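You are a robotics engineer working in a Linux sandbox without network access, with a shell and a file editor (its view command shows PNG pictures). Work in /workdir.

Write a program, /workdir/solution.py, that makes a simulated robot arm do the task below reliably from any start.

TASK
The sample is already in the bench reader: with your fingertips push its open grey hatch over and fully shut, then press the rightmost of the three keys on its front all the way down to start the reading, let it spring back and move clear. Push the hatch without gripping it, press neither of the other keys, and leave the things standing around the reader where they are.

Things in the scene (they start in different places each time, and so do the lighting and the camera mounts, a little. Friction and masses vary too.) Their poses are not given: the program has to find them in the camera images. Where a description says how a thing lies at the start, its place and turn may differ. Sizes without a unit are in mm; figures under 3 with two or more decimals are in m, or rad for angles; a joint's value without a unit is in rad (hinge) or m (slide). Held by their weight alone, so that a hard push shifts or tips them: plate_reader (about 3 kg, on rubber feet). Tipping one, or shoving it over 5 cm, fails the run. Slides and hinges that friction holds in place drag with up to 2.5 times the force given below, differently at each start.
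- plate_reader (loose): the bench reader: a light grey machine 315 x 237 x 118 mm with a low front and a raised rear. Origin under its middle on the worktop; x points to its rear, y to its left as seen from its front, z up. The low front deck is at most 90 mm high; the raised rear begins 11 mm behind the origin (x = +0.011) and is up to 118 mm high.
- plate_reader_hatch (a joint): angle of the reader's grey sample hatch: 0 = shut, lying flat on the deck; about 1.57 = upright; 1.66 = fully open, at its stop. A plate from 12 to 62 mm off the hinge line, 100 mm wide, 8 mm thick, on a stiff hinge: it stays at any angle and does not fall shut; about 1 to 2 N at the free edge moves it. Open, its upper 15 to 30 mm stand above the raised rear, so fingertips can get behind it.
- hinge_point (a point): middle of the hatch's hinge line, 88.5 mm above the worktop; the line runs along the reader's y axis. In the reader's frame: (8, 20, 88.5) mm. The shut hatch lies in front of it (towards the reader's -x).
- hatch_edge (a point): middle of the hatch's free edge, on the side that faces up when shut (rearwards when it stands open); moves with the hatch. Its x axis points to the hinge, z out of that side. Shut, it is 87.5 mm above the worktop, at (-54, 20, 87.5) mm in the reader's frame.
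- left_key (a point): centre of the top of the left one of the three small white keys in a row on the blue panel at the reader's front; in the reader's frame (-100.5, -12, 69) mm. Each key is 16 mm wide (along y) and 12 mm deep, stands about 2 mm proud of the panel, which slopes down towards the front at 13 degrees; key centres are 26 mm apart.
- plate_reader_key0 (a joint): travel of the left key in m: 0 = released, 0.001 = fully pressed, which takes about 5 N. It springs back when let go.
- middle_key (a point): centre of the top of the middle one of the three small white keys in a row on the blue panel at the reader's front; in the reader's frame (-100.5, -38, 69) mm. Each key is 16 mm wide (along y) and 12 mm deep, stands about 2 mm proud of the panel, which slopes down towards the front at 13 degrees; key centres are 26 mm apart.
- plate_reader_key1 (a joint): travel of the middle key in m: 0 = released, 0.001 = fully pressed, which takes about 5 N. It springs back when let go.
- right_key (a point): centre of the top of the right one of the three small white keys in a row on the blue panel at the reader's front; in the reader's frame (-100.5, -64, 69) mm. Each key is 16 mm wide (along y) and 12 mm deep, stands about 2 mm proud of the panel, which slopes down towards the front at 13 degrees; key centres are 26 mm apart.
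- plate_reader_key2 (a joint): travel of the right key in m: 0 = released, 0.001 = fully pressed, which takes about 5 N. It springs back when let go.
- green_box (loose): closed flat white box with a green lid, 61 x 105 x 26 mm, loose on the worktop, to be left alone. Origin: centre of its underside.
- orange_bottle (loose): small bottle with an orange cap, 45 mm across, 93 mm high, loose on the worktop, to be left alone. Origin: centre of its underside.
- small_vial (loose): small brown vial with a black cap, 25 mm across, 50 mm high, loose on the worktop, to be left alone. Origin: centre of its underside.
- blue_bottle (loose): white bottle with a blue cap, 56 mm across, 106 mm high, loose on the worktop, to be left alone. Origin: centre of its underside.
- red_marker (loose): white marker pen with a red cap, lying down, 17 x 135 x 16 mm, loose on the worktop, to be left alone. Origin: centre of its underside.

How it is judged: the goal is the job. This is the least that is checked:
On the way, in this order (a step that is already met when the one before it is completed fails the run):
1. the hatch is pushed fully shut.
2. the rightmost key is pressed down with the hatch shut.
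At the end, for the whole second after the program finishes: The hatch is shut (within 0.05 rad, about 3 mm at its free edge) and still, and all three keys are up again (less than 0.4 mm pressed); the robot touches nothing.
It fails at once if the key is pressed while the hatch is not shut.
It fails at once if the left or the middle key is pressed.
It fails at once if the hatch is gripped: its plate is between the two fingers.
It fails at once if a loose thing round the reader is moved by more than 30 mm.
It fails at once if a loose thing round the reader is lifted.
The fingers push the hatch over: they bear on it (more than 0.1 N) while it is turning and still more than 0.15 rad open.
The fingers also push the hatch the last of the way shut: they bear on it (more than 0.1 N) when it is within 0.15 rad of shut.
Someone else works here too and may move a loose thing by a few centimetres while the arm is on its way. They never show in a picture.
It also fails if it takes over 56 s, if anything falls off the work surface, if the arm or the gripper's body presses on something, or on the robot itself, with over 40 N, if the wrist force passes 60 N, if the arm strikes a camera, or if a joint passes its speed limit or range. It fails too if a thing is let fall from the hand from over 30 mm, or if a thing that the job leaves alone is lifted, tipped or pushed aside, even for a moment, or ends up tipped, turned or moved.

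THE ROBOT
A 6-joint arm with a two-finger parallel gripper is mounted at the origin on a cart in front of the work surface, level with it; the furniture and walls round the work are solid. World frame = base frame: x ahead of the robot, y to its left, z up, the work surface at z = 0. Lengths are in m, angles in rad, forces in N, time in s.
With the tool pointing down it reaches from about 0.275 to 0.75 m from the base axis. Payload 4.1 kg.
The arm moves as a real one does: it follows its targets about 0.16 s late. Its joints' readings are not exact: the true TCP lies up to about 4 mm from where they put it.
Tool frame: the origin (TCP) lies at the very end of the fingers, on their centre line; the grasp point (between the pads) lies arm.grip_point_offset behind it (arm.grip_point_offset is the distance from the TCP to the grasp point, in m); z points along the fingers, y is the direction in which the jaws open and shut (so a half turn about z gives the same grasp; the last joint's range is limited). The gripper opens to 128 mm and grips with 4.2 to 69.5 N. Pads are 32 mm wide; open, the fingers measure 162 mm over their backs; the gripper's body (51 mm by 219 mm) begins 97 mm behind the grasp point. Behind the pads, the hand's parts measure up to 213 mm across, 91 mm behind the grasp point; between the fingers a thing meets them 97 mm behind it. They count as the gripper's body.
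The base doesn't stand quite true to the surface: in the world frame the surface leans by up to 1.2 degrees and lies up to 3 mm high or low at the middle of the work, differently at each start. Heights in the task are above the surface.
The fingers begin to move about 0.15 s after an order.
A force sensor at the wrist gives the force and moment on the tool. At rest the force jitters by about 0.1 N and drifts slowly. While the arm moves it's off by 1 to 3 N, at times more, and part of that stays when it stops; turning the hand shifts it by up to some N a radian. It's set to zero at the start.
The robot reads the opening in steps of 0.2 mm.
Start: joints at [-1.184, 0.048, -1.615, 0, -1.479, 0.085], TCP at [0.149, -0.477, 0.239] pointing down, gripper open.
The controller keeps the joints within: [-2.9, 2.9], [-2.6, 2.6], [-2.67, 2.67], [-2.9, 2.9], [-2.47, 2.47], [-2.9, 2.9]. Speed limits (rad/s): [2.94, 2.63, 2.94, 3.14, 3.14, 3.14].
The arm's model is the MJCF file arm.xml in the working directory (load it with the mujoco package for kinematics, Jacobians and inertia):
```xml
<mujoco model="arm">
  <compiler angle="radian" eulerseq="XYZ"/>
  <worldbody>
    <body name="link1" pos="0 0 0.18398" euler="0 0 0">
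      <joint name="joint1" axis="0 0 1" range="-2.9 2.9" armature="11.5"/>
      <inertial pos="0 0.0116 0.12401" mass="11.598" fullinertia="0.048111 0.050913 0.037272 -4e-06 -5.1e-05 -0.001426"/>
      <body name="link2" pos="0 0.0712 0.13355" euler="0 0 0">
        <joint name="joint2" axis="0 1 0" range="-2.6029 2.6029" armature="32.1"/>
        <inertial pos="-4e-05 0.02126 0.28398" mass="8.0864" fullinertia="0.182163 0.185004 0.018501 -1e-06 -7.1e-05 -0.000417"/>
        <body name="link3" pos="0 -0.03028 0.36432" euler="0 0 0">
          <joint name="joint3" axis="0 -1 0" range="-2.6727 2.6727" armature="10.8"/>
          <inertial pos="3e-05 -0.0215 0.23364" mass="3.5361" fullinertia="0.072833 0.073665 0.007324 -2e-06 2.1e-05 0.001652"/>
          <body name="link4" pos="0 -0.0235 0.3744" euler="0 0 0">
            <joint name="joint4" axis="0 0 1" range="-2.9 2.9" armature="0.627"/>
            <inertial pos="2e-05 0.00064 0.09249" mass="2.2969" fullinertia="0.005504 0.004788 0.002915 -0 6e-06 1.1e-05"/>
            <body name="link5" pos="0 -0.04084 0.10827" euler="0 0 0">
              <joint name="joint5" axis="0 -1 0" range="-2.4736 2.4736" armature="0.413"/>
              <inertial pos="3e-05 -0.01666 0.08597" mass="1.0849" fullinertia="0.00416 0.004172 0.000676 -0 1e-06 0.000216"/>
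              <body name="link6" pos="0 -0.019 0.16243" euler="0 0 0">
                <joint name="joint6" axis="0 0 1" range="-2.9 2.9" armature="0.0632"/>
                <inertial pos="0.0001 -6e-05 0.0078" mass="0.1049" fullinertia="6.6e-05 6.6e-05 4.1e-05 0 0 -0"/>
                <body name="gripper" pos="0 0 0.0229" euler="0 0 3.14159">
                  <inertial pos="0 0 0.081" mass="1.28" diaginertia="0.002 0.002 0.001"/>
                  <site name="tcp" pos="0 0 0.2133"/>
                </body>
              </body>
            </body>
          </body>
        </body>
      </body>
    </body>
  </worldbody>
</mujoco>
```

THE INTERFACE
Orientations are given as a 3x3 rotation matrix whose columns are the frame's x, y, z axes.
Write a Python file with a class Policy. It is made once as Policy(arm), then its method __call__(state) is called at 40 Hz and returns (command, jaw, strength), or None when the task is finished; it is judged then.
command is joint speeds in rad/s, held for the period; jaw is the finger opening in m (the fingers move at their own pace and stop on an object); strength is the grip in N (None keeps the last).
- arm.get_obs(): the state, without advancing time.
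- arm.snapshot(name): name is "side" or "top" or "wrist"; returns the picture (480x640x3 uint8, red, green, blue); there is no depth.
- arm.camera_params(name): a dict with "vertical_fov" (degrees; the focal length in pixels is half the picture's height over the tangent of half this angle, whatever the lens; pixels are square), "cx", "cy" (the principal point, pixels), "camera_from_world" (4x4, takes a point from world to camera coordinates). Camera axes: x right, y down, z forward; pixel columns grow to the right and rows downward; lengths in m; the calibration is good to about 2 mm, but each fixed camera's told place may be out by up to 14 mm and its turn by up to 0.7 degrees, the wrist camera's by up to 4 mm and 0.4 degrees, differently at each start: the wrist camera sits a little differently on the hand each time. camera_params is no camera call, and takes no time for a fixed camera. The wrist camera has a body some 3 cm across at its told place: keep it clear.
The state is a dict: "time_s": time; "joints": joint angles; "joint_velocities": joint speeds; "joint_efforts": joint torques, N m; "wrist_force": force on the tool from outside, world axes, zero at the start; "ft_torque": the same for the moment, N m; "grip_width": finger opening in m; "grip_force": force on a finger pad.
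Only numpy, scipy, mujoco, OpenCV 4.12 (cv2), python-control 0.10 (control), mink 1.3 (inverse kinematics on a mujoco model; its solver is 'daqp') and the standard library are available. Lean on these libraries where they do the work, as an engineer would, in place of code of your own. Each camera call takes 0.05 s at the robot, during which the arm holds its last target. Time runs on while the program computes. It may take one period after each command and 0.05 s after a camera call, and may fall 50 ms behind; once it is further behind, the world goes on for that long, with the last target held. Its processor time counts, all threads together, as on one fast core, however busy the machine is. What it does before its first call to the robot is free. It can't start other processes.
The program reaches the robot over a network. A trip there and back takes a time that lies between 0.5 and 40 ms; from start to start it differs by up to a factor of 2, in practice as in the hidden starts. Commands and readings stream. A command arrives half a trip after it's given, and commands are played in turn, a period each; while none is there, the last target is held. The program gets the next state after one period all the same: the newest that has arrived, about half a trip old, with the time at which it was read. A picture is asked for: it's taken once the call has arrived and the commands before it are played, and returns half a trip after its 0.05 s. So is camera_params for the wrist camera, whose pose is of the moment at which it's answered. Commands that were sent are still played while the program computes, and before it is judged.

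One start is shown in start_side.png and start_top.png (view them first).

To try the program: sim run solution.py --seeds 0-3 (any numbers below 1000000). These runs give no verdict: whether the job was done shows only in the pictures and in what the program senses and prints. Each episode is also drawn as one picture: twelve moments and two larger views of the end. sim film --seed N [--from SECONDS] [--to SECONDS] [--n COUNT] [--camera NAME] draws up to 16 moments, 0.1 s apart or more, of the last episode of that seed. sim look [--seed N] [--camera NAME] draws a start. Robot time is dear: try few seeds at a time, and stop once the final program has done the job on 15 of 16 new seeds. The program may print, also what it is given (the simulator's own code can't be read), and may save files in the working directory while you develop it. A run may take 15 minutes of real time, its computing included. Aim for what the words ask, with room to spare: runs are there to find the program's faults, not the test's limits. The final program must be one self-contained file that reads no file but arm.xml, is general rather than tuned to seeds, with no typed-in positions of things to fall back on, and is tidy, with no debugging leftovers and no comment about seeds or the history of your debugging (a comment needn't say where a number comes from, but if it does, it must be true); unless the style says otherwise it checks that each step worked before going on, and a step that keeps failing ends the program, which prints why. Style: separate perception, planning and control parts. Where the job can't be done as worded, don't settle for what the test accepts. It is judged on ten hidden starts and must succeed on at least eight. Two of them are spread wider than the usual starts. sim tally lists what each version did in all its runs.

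View /workdir/start_side.png

View /workdir/start_top.png

```bash
cd /workdir; ls -la; cat arm.xml; sim --help; nproc; python -V
```

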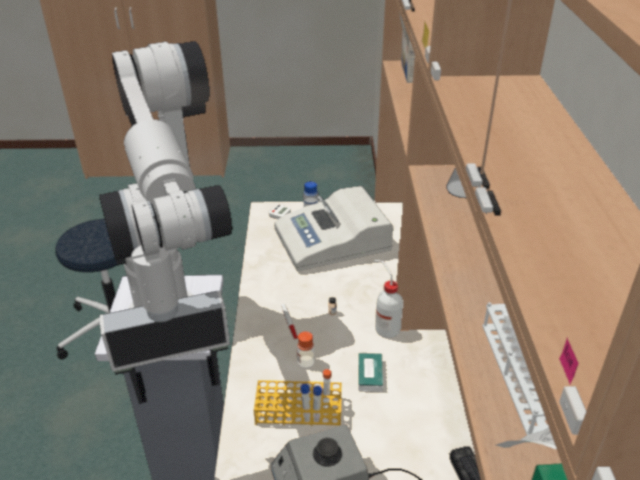

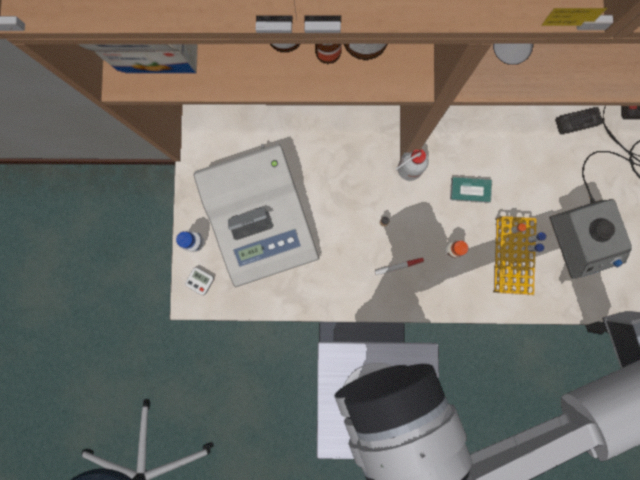

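```text
total 860
drwxr-xr-x  3 agent agent   4096 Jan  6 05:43 .
drwxr-xr-x 23 root  root    4096 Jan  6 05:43 ..
-rw-r--r--  1 agent agent   2093 Jan  1  1970 arm.xml
drwxr-xr-x  2 agent agent   4096 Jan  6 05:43 pics
-rw-r--r--  1 agent agent 414342 Jan  1  1970 start_side.png
-rw-r--r--  1 agent agent 446351 Jan  1  1970 start_top.png
<mujoco model="arm">
  <compiler angle="radian" eulerseq="XYZ"/>
  <worldbody>
    <body name="link1" pos="0 0 0.18398" euler="0 0 0">
      <joint name="joint1" axis="0 0 1" range="-2.9 2.9" armature="11.5"/>
      <inertial pos="0 0.0116 0.12401" mass="11.598" fullinertia="0.048111 0.050913 0.037272 -4e-06 -5.1e-05 -0.001426"/>
      <body name="link2" pos="0 0.0712 0.13355" euler="0 0 0">
        <joint name="joint2" axis="0 1 0" range="-2.6029 2.6029" armature="32.1"/>
        <inertial pos="-4e-05 0.02126 0.28398" mass="8.0864" fullinertia="0.182163 0.185004 0.018501 -1e-06 -7.1e-05 -0.000417"/>
        <body name="link3" pos="0 -0.03028 0.36432" euler="0 0 0">
          <joint name="joint3" axis="0 -1 0" range="-2.6727 2.6727" armature="10.8"/>
          <inertial pos="3e-05 -0.0215 0.23364" mass="3.5361" fullinertia="0.072833 0.073665 0.007324 -2e-06 2.1e-05 0.001652"/>
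          <body name="link4" pos="0 -0.0235 0.3744" euler="0 0 0">
            <joint name="joint4" axis="0 0 1" range="-2.9 2.9" armature="0.627"/>
            <inertial pos="2e-05 0.00064 0.09249" mass="2.2969" fullinertia="0.005504 0.004788 0.002915 -0 6e-06 1.1e-05"/>
            <body name="link5" pos="0 -0.04084 0.10827" euler="0 0 0">
              <joint name="joint5" axis="0 -1 0" range="-2.4736 2.4736" armature="0.413"/>
              <inertial pos="3e-05 -0.01666 0.08597" mass="1.0849" fullinertia="0.00416 0.004172 0.000676 -0 1e-06 0.000216"/>
              <body name="link6" pos="0 -0.019 0.16243" euler="0 0 0">
                <joint name="joint6" axis="0 0 1" range="-2.9 2.9" armature="0.0632"/>
                <inertial pos="0.0001 -6e-05 0.0078" mass="0.1049" fullinertia="6.6e-05 6.6e-05 4.1e-05 0 0 -0"/>
                <body name="gripper" pos="0 0 0.0229" euler="0 0 3.14159">
                  <inertial pos="0 0 0.081" mass="1.28" diaginertia="0.002 0.002 0.001"/>
                  <site name="tcp" pos="0 0 0.2133"/>
                </body>
              </body>
            </body>
          </body>
        </body>
      </body>
    </body>
  </worldbody>
</mujoco>usage: sim [-h] {run,look,film,tally} ...

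positional arguments:
  {run,look,film,tally}

options:
  -h, --help            show this help message and exit
4
Python 3.13.15
```

```bash
cd /workdir; sim run -h; sim look -h; sim film -h; for s in 0 1 2 3 4 5 6 7; do sim look --seed $s --camera top; done; ls pics
```

```text
usage: sim run [-h] [--seeds SEEDS] [--film] program

positional arguments:
  program

options:
  -h, --help     show this help message and exit
  --seeds SEEDS
  --film
usage: sim look [-h] [--seed SEED] [--camera CAMERA]

options:
  -h, --help       show this help message and exit
  --seed SEED
  --camera CAMERA
usage: sim film [-h] [--seed SEED] [--from START] [--to STOP] [--n N]
                [--camera CAMERA]

options:
  -h, --help       show this help message and exit
  --seed SEED
  --from START
  --to STOP
  --n N
  --camera CAMERA
picture: /workdir/pics/look_1.png
picture: /workdir/pics/look_2.png
picture: /workdir/pics/look_3.png
picture: /workdir/pics/look_4.png
picture: /workdir/pics/look_5.png
picture: /workdir/pics/look_6.png
picture: /workdir/pics/look_7.png
picture: /workdir/pics/look_8.png
look_1.png
look_2.png
look_3.png
look_4.png
look_5.png
look_6.png
look_7.png
look_8.png
```

```bash
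cd /workdir; for s in 8 9 10 11; do sim look --seed $s --camera top; done; python -c "
import cv2,numpy as np
I=[cv2.imread(f'pics/look_{i}.png') for i in range(1,13)]
print(I[0].shape)
cv2.imwrite('m.png',np.vstack([np.hstack(I[i:i+3]) for i in range(0,12,3)]))"; sim look --seed 0 --camera wrist
```

View /workdir/m.png

View /workdir/pics/look_13.png

```text
picture: /workdir/pics/look_9.png
picture: /workdir/pics/look_10.png
picture: /workdir/pics/look_11.png
picture: /workdir/pics/look_12.png
(480, 640, 3)
picture: /workdir/pics/look_13.png
```

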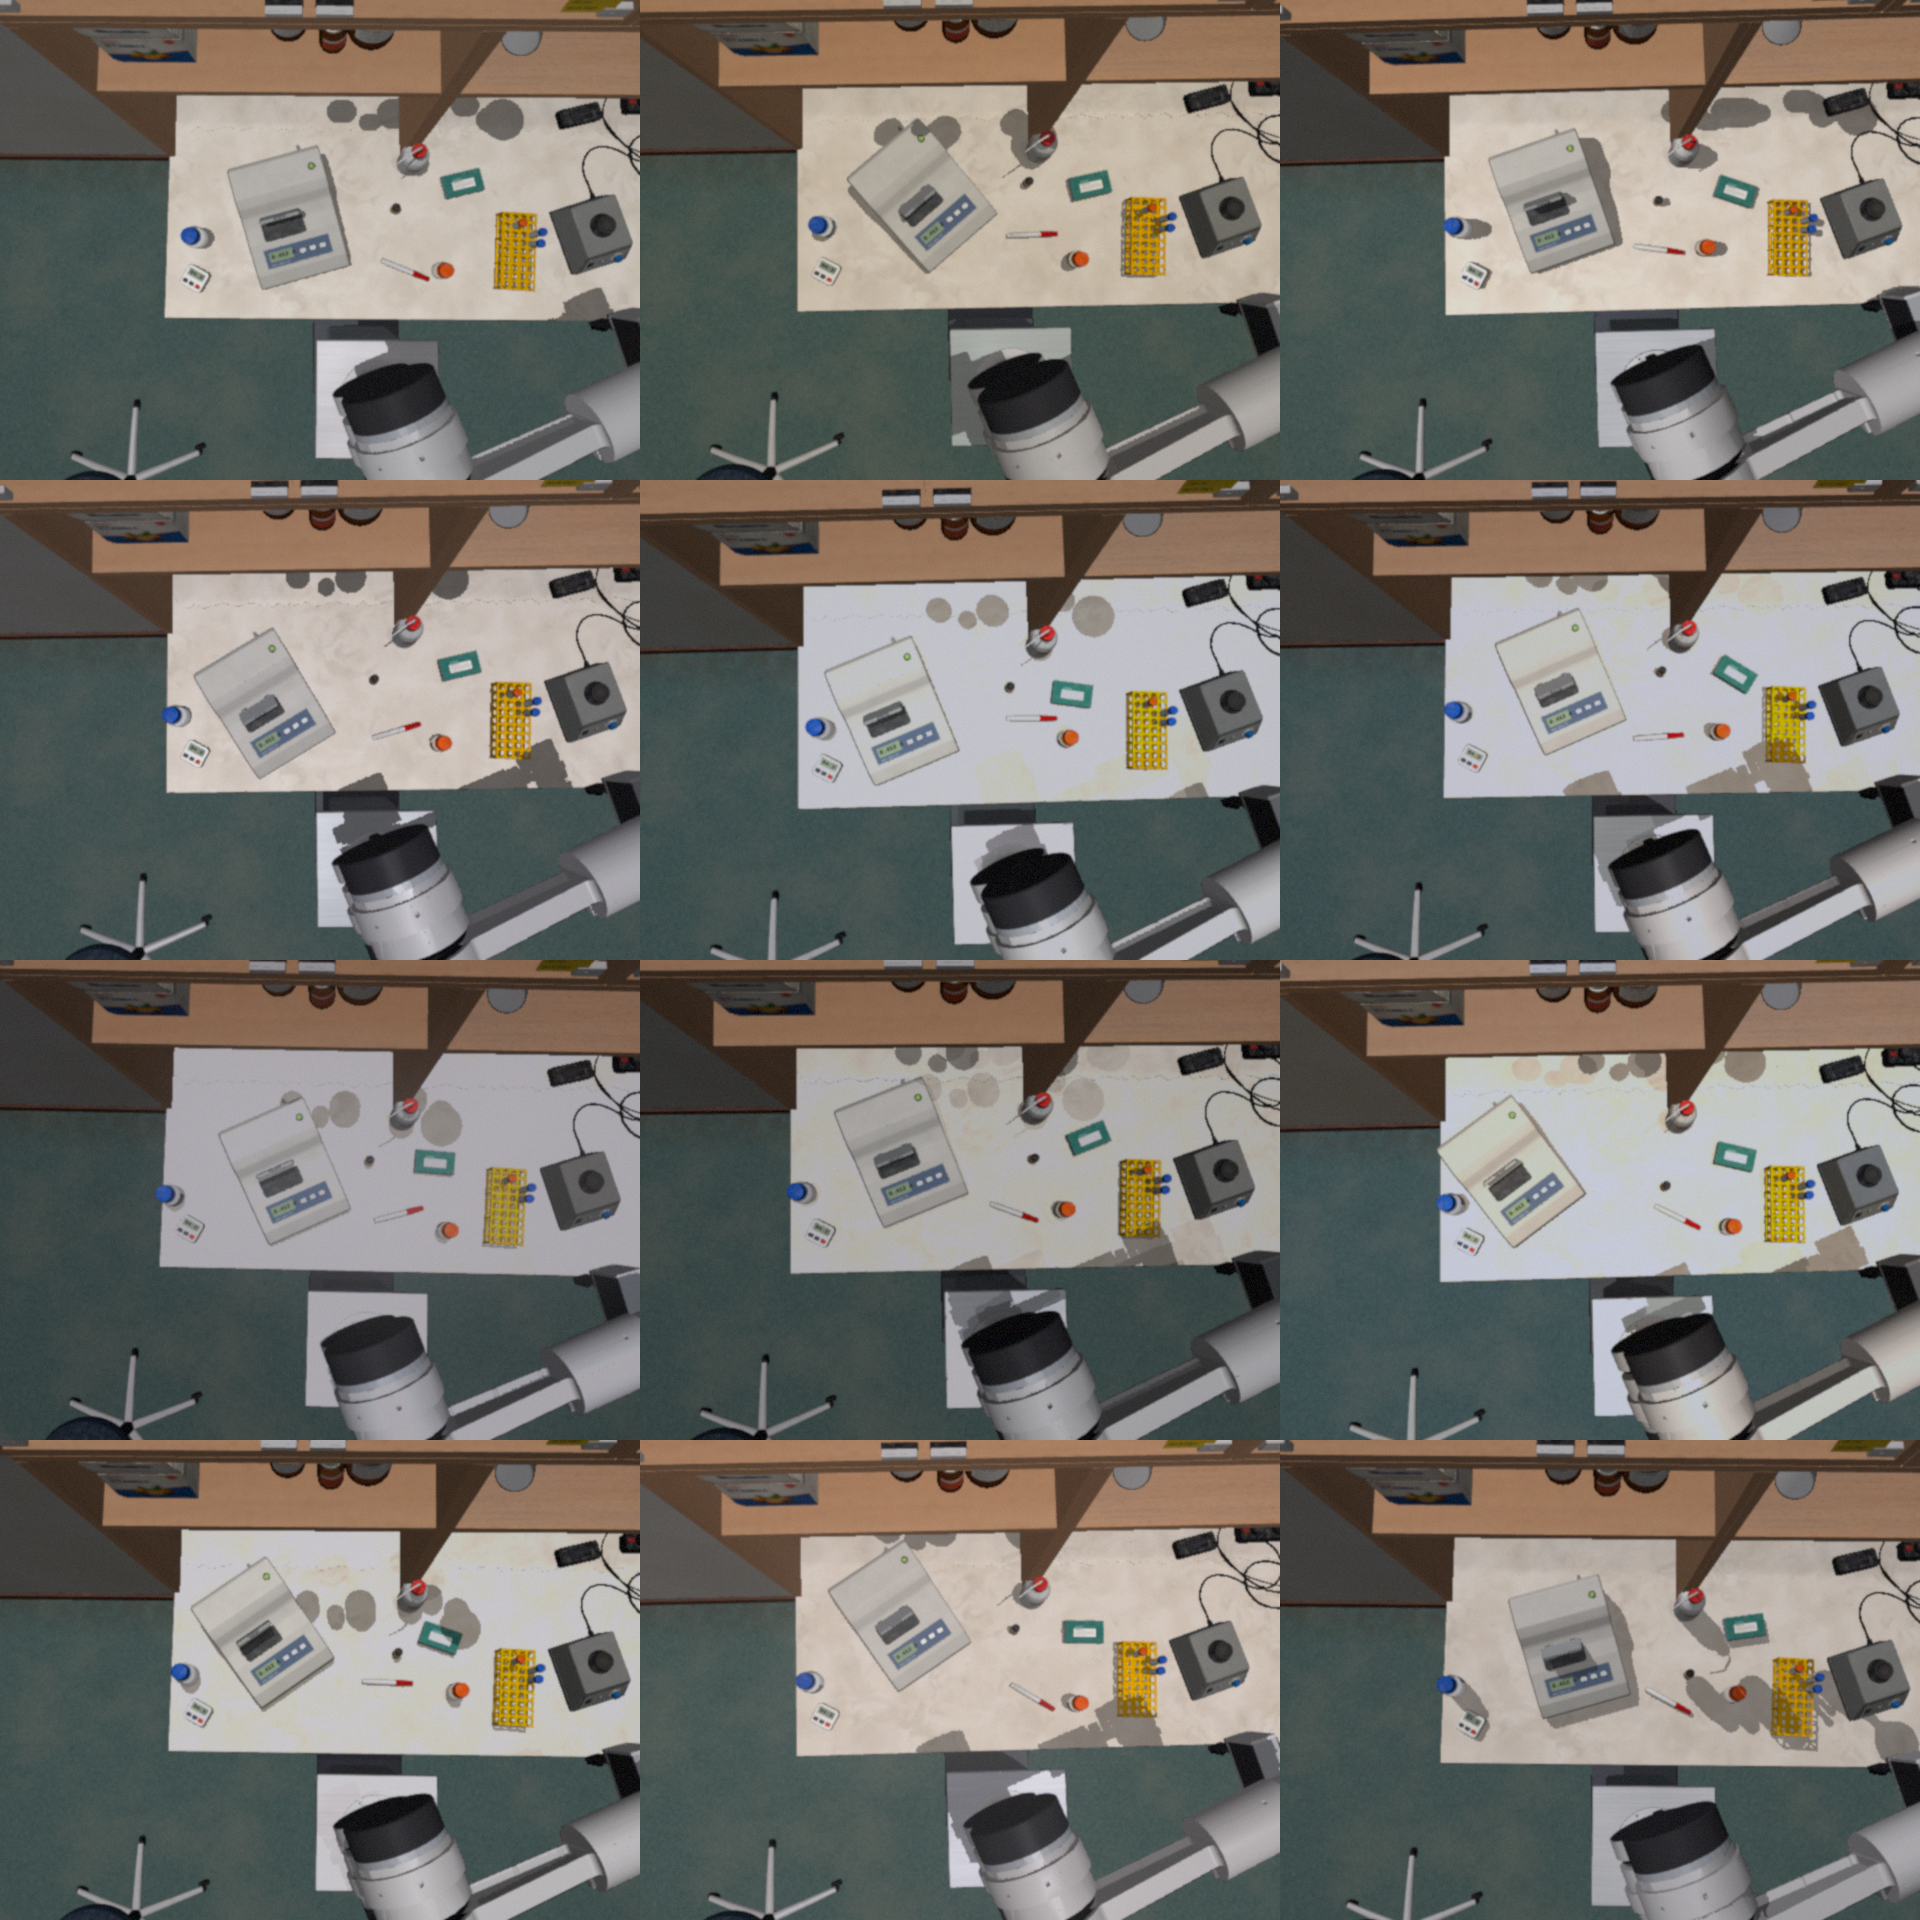

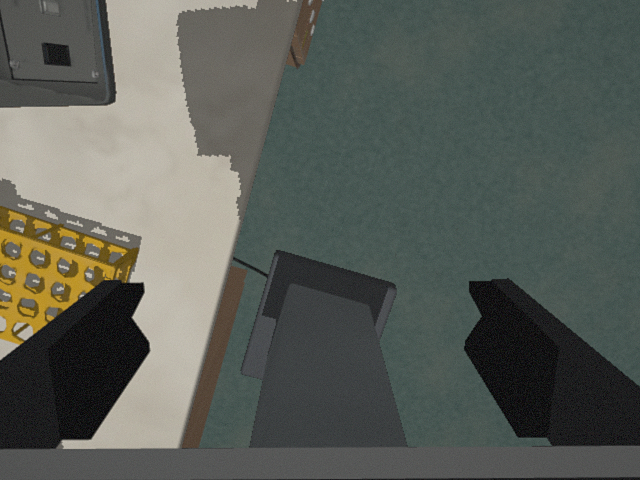

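```bash
cd /workdir; mkdir -p d; cat > p0.py <<'E'
import numpy as np, cv2, pickle, mujoco
np.set_printoptions(precision=4,suppress=True)
class Policy:
    def __init__(s,arm):
        s.arm=arm; s.g=s.run()
        print([a for a in dir(arm) if not a.startswith('_')], arm.grip_point_offset)
    def shot(s,tag):
        o={}
        for c in ('top','side','wrist'):
            o[c]=(s.arm.snapshot(c),s.arm.camera_params(c)); cv2.imwrite(f'd/{tag}_{c}.png',o[c][0][...,::-1])
            print(c,o[c][1])
        o['s']=s.arm.get_obs(); pickle.dump(o,open(f'd/{tag}.pkl','wb'))
        m=mujoco.MjModel.from_xml_path('arm.xml');d=mujoco.MjData(m);d.qpos[:]=o['s']['joints'];mujoco.mj_kinematics(m,d)
        T=np.eye(4);T[:3,:3]=d.site_xmat[0].reshape(3,3);T[:3,3]=d.site_xpos[0];print(T)
        print('cam in tool',np.linalg.inv(T)@np.linalg.inv(o['wrist'][1]['camera_from_world']))
        for c in ('top','side'): print(np.linalg.inv(o[c][1]['camera_from_world']))
        print(o['s'])
    def run(s):
        s.shot('a')
        for i in range(80):
            if i%8==0: print(s.st['time_s'],s.st['grip_width'],s.st['grip_force'],s.st['wrist_force'])
            yield np.zeros(6),0.,20
        s.shot('b')
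    def __call__(s,st):
        s.st=st
        return next(s.g,None)
E
sim run p0.py --seeds 0
```

```text
seed 0: ran (3.62 s)
  peaks (forces smoothed over 0.04 s; joint_speed as a share of its limit): {'wrist_N': 0.03, 'joint_speed': 0.0}
  printed:
    ['IKError', 'camera_params', 'get_obs', 'grip_point_offset', 'snapshot'] 0.0115
    top {'vertical_fov': 48.3775226985214, 'cx': 321.30523948133845, 'cy': 229.22756738725252, 'camera_from_world': array([[-0.003 , -0.9999, -0.0101,  0.1502],
           [-0.9967,  0.0038, -0.0811,  0.4466],
           [ 0.0811,  0.0098, -0.9967,  1.3944],
           [ 0.    ,  0.    ,  0.    ,  1.    ]])}
    side {'vertical_fov': 40.2857934667929, 'cx': 320.6636297233824, 'cy': 245.54968798345809, 'camera_from_world': array([[ 0.9996, -0.0122, -0.0252, -0.4035],
           [-0.0275, -0.5929, -0.8048,  0.1792],
           [-0.0052,  0.8052, -0.593 ,  1.8185],
           [ 0.    ,  0.    ,  0.    ,  1.    ]])}
    wrist {'vertical_fov': 50.13920374285039, 'cx': 317.3212916988774, 'cy': 240.33414128527775, 'camera_from_world': array([[-0.955 , -0.2967, -0.    , -0.0053],
           [-0.2868,  0.923 ,  0.2567,  0.4486],
           [-0.0761,  0.2451, -0.9665,  0.5651],
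           [ 0.    ,  0.    ,  0.    ,  1.    ]])}
    [[ 0.2972 -0.9548 -0.0005  0.1484]
     [-0.9548 -0.2972  0.0015 -0.4769]
     [-0.0015  0.     -1.      0.2378]
     [ 0.      0.      0.      1.    ]]
    cam in tool [[-0.0006 -0.9669 -0.2552  0.0789]
     [ 1.     -0.0005 -0.0002  0.0057]
     [ 0.0001 -0.2552  0.9669 -0.1934]
     [ 0.      0.      0.      1.    ]]
    [[-0.003  -0.9967  0.0811  0.3324]
     [-0.9999  0.0038  0.0098  0.1348]
     [-0.0101 -0.0811 -0.9967  1.4275]
     [ 0.      0.      0.      1.    ]]
    [[ 0.9996 -0.0275 -0.0052  0.4176]
     [-0.0122 -0.5929  0.8052 -1.3628]
     [-0.0252 -0.8048 -0.593   1.2125]
     [ 0.      0.      0.      1.    ]]
    {'time_s': 0.1583, 'joints': array([-1.1841,  0.0486, -1.6156,  0.0001, -1.479 ,  0.0849]), 'joint_velocities': array([-0.0009,  0.0024, -0.0013, -0.0005, -0.0004, -0.0009]), 'joint_efforts': array([ -0.1933, -32.339 ,  30.2988,  -1.3913,   0.0679,   0.01  ]), 'wrist_force': array([-0.0845,  0.0583, -0.074 ]), 'ft_torque': array([-0.0048,  0.0007,  0.002 ]), 'grip_force': 0.0, 'grip_width': 0.128384}
    0.0 0.128384 0.0 [0. 0. 0.]
    0.3583 0.1239 0.0 [ 0.0054 -0.234   0.0433]
    0.5583 0.084724 0.0 [-0.1666 -0.0567  0.0561]
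    0.7583 0.042244 0.0 [-0.0161  0.0401  0.1026]
    0.9583 0.003776 0.0 [-0.0792  0.012   0.1636]
    1.1583 0.000472 0.0 [-0.0074 -0.1433 -0.0483]
    1.3583 0.000472 0.0 [-0.0231 -0.073  -0.0466]
    1.5583 0.000472 0.0 [-0.041  -0.0746 -0.0875]
    1.7583 0.000472 0.0 [ 0.1017 -0.1367 -0.0074]
    1.9583 0.000472 0.0 [ 0.0413 -0.0711  0.0025]
    top {'vertical_fov': 48.3775226985214, 'cx': 321.30523948133845, 'cy': 229.22756738725252, 'camera_from_world': array([[-0.003 , -0.9999, -0.0101,  0.1502],
           [-0.9967,  0.0038, -0.0811,  0.4466],
           [ 0.0811,  0.0098, -0.9967,  1.3944],
           [ 0.    ,  0.    ,  0.    ,  1.    ]])}
    side {'vertical_fov': 40.2857934667929, 'cx': 320.6636297233824, 'cy': 245.54968798345809, 'camera_from_world': array([[ 0.9996, -0.0122, -0.0252, -0.4035],
           [-0.0275, -0.5929, -0.8048,  0.1792],
           [-0.0052,  0.8052, -0.593 ,  1.8185],
           [ 0.    ,  0.    ,  0.    ,  1.    ]])}
    wrist {'vertical_fov': 50.13920374285039, 'cx': 317.3212916988774, 'cy': 240.33414128527775, 'camera_from_world': array([[-0.955 , -0.2967, -0.    , -0.0053],
           [-0.2868,  0.923 ,  0.2567,  0.4486],
           [-0.0761,  0.2451, -0.9665,  0.5651],
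           [ 0.    ,  0.    ,  0.    ,  1.    ]])}
    [[ 0.2972 -0.9548 -0.0005  0.1484]
     [-0.9548 -0.2972  0.0015 -0.4769]
     [-0.0015  0.0001 -1.      0.2378]
     [ 0.      0.      0.      1.    ]]
    cam in tool [[-0.0006 -0.9669 -0.2552  0.0789]
     [ 1.     -0.0005 -0.0002  0.0057]
     [ 0.0001 -0.2552  0.9669 -0.1934]
     [ 0.      0.      0.      1.    ]]
    [[-0.003  -0.9967  0.0811  0.3324]
     [-0.9999  0.0038  0.0098  0.1348]
     [-0.0101 -0.0811 -0.9967  1.4275]
     [ 0.      0.      0.      1.    ]]
    [[ 0.9996 -0.0275 -0.0052  0.4176]
     [-0.0122 -0.5929  0.8052 -1.3628]
     [-0.0252 -0.8048 -0.593   1.2125]
     [ 0.      0.      0.      1.    ]]
    {'time_s': 2.3167, 'joints': array([-1.1841,  0.0486, -1.6156,  0.0001, -1.479 ,  0.0849]), 'joint_velocities': array([-0.0008,  0.0002, -0.0014, -0.0009,  0.0016,  0.0014]), 'joint_efforts': array([ -0.2343, -32.3721,  30.3217,  -1.4001,   0.089 ,  -0.0098]), 'wrist_force': array([ 0.0714,  0.0284, -0.1141]), 'ft_torque': array([-0.0054,  0.0003,  0.0012]), 'grip_force': 0.0, 'grip_width': 0.000472}
seed 0 drawn, picture: /workdir/pics/film_1_0.png
1 run
```

```bash
cd /workdir; python -c "
import cv2,numpy as np
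I=[cv2.imread(f'd/{i}.png') for i in ('a_wrist','b_wrist')]
I=[(255*(i/255.)**.55).astype('uint8') for i in I]
s=cv2.imread('d/b_side.png')[240:480,40:360];s=cv2.resize(s,None,fx=2,fy=2)
t=cv2.imread('d/b_top.png')[130:310,160:400];t=cv2.resize(t,(640,480),interpolation=cv2.INTER_CUBIC)
cv2.imwrite('m.png',np.vstack([np.hstack(I),np.hstack([s,t])]))"
```

View /workdir/m.png

View /workdir/pics/film_1_0.png

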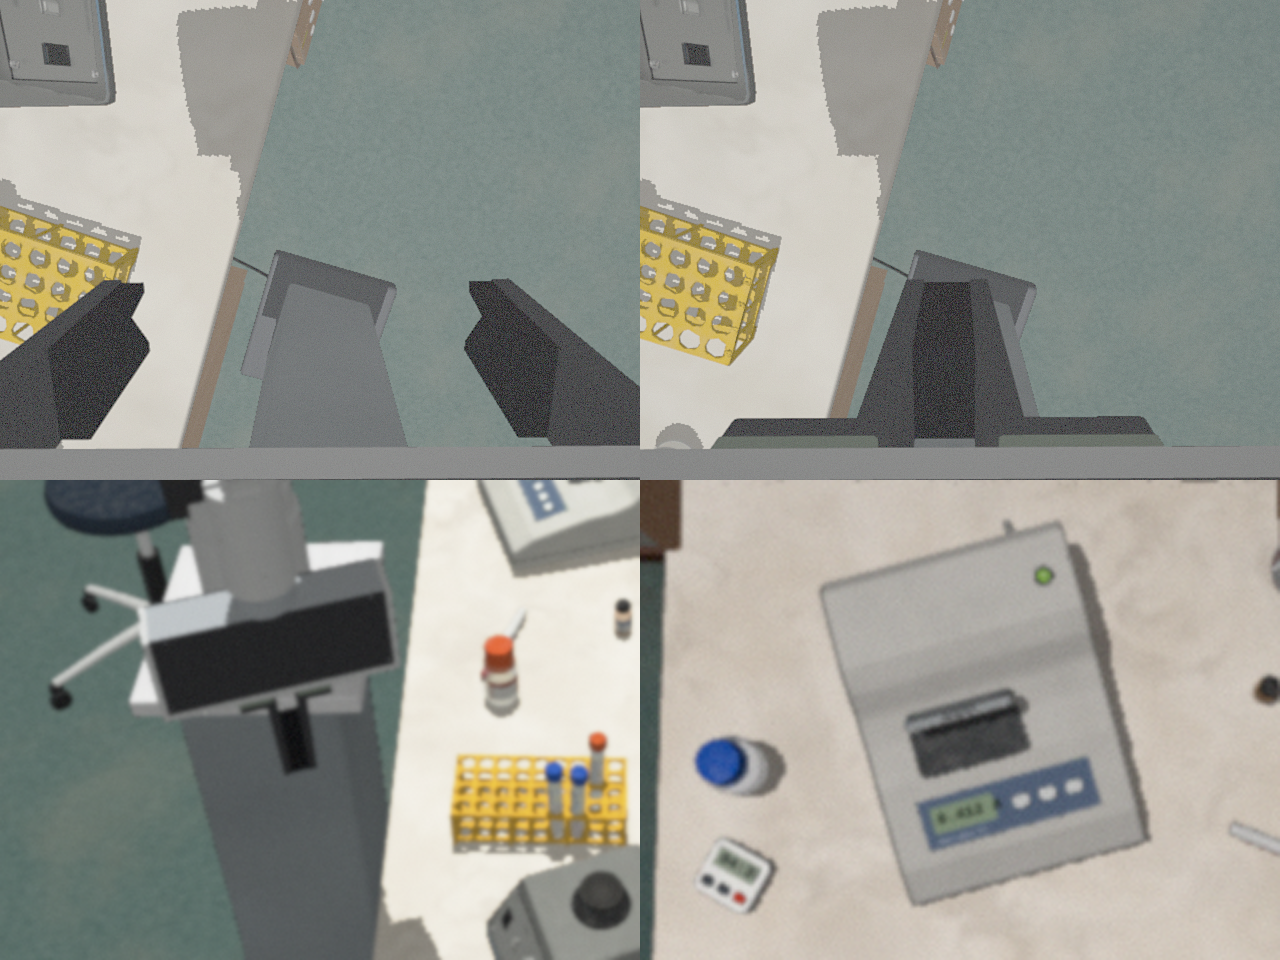

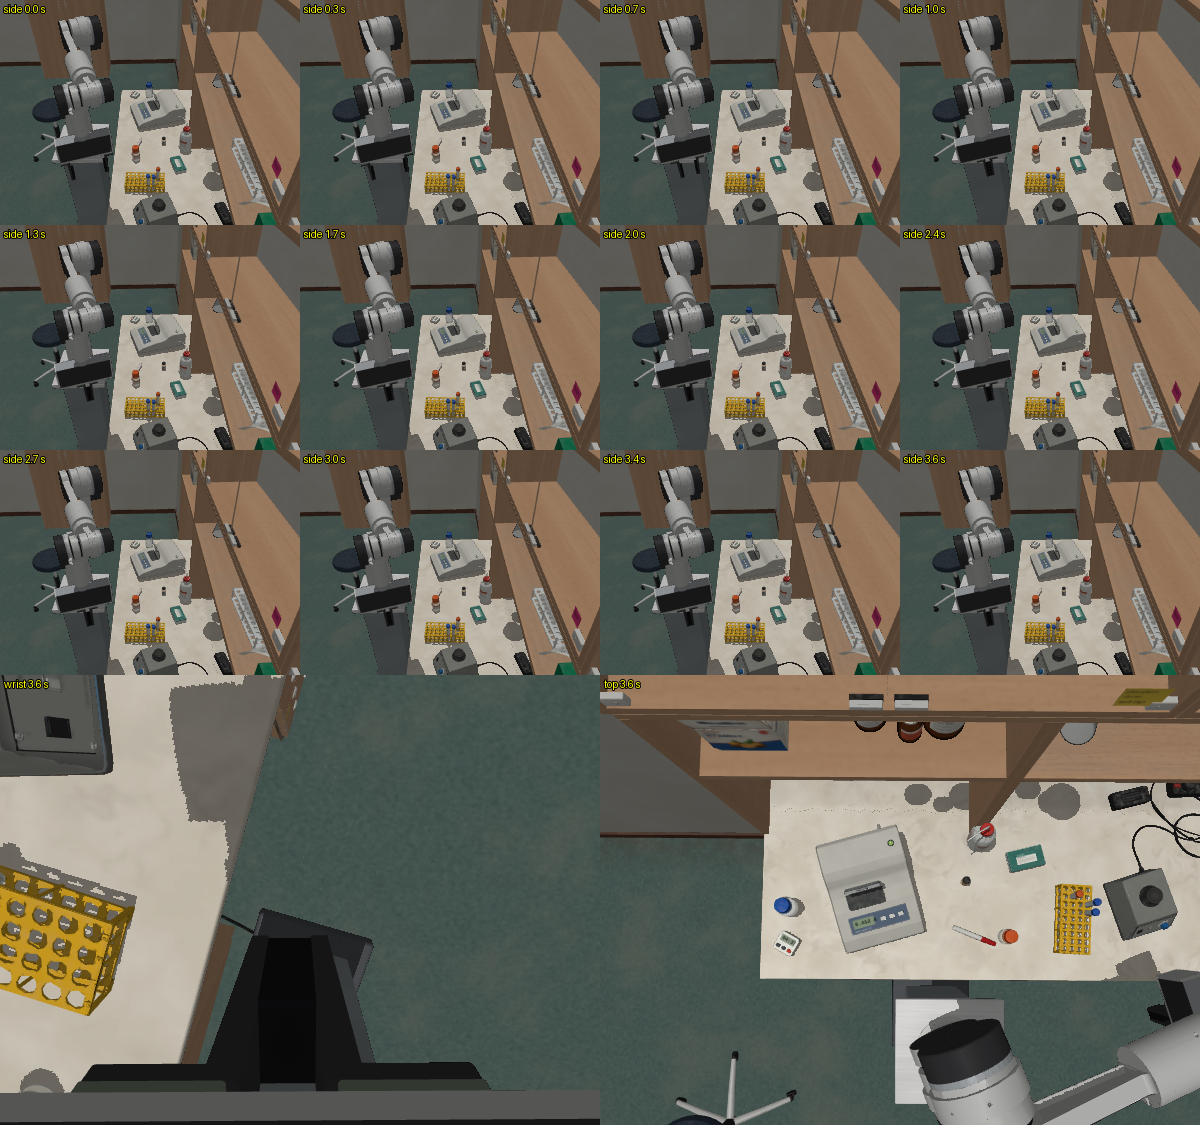

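```bash
cd /workdir; cat > base.py <<'E'
import numpy as np, cv2, pickle, mujoco, mink
from scipy.spatial.transform import Rotation as Rot, Slerp
np.set_printoptions(precision=4,suppress=True,linewidth=150)
DT=.025
class Kin:
    def __init__(s):
        s.m=mujoco.MjModel.from_xml_path('arm.xml'); s.c=mink.Configuration(s.m)
        s.t=mink.FrameTask('tcp','site',1.,.3); s.l=[mink.ConfigurationLimit(s.m)]
    def fk(s,q):
        s.c.update(q); return s.c.get_transform_frame_to_world('tcp','site').as_matrix()
    def ik(s,T,q):
        s.c.update(q); s.t.set_target(mink.SE3.from_matrix(T))
        for i in range(40):
            if np.linalg.norm(s.t.compute_error(s.c))<1e-6: break
            s.c.integrate_inplace(mink.solve_ik(s.c,[s.t],1.,'daqp',1e-6,limits=s.l),1.)
        return s.c.q.copy()
def ray(p,uv,z):
    f=240/np.tan(np.radians(p['vertical_fov'])/2);T=np.linalg.inv(p['camera_from_world'])
    uv=np.atleast_2d(uv);d=np.c_[(uv[:,0]-p['cx'])/f,(uv[:,1]-p['cy'])/f,np.ones(len(uv))]@T[:3,:3].T
    return T[:3,3]+d*((z-T[2,3])/d[:,2])[:,None]
def coarse(im,p):
    f=im.astype(float);b=(f[...,2]-f[...,0])/(f.sum(2)+30)
    m=((b>.09)&(f[...,2]>f[...,1]*1.12)).astype('uint8');m=cv2.morphologyEx(m,cv2.MORPH_CLOSE,np.ones((5,5)))
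    best=None
    for c in cv2.findContours(m,cv2.RETR_EXTERNAL,cv2.CHAIN_APPROX_NONE)[0]:
        if len(c)<60: continue
        P=ray(p,c[:,0].astype(float),.067)[:,:2].astype('float32');(x,y),(w,h),a=cv2.minAreaRect(P*1000)
        if w>h:w,h,a=h,w,a+90
        e=abs(h-155)+abs(w-42);print(x,y,w,h,a)
        if best is None or e<best[0]:best=(e,x/1e3,y/1e3,np.radians((a+90)%180-90))
    return best[1:]
def pose(R0,p,tilt=0,turn=0):
    T=np.eye(4);T[:3,:3]=Rot.from_euler('ZYX',[turn,-tilt,np.pi]).as_matrix();T[:3,3]=p;return R0@T
class Base:
    def __init__(s,arm):
        s.arm=arm;s.k=Kin();s.g=s.run();s.q=None;s.log=[];s.shots=[];s.jaw=0.
    def __call__(s,st):
        s.st=st
        if s.q is None:s.q=st['joints'].copy()
        s.log.append((st,s.q.copy()))
        return next(s.g,None)
    def cmd(s,q):
        v=(q-s.q)/DT;s.q=q.copy();return v,s.jaw,30
    def wait(s,t):
        for i in range(int(t/DT)):yield s.cmd(s.q)
    def movej(s,T,t):
        q0=s.q.copy();g=q0.copy();g[0]=np.arctan2(T[1,3],T[0,3]);q1=s.k.ik(T,g);n=int(t/DT)
        for i in range(1,n+1):
            u=i/n;yield s.cmd(q0+(q1-q0)*u**3*(10-15*u+6*u*u))
    def movel(s,T,t):
        A=s.k.fk(s.q);n=int(t/DT);sl=Slerp([0,1],Rot.from_matrix([A[:3,:3],T[:3,:3]]))
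        for i in range(1,n+1):
            u=i/n;u=min(1,u**3*(10-15*u+6*u*u));B=np.eye(4);B[:3,:3]=sl(u).as_matrix();B[:3,3]=A[:3,3]+u*(T[:3,3]-A[:3,3])
            yield s.cmd(s.k.ik(B,s.q))
    def shot(s,tag,cams=('wrist',)):
        for c in cams:
            im=s.arm.snapshot(c);p=s.arm.camera_params(c);st=s.arm.get_obs()
            s.shots.append(dict(tag=tag,cam=c,im=im,p=p,st=st,T=s.k.fk(st['joints'])))
        return im,p
E
cat base.py > p1.py; cat >> p1.py <<'E'
class Policy(Base):
    def run(s):
        s.jaw=.128
        x,y,a=coarse(*s.shot('start',('side','wrist','top')))
        R=np.eye(4);R[:3,:3]=Rot.from_euler('z',a).as_matrix();R[:3,3]=[x,y,0]-R[:3,:3]@[-.1005,-.005,0];print(R)
        yield from s.movej(pose(R,[-.12,0,.28]),3);yield from s.wait(.6);s.shot('hi',('wrist','top','side'))
        s.jaw=0
        for i,(p,t,tu) in enumerate([([-.12,0,.2],0,0),([-.13,-.0,.18],.227,0),([-.1,0,.2],0,1.57),([-.06,-.1,.2],0,1.57),([.04,.02,.19],0,0),([-.11,-.072,.11],.227,0),([-.1,-.2,.22],0,0)]):
            yield from s.movel(pose(R,p,t,tu),2);yield from s.wait(.6);s.shot(f'v{i}',('wrist','side'))
        s.shot('end',('top',))
        pickle.dump((R,s.shots,s.log),open(f'd/e_{int(x*1e4)}.pkl','wb'))
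E
python - <<'E'
from base import *
o=pickle.load(open('d/a.pkl','rb'));print(coarse(*o['top']))
print(pose(np.eye(4),[0,0,0],.227))
E
```

```text
-164.41729736328125 718.0872802734375 19.13336181640625 126.58304595947266 0.04149523004889488
394.1302795410156 185.64425659179688 41.818546295166016 117.0152587890625 15.510961532592773
902.4492797851562 591.2493286132812 27.11207389831543 219.5931854248047 179.5930404663086
(0.39413027954101565, 0.18564425659179687, np.float64(0.2707173488939296))
[[ 0.9743 -0.      0.2251  0.    ]
 [-0.     -1.     -0.      0.    ]
 [ 0.2251  0.     -0.9743  0.    ]
 [ 0.      0.      0.      1.    ]]
```

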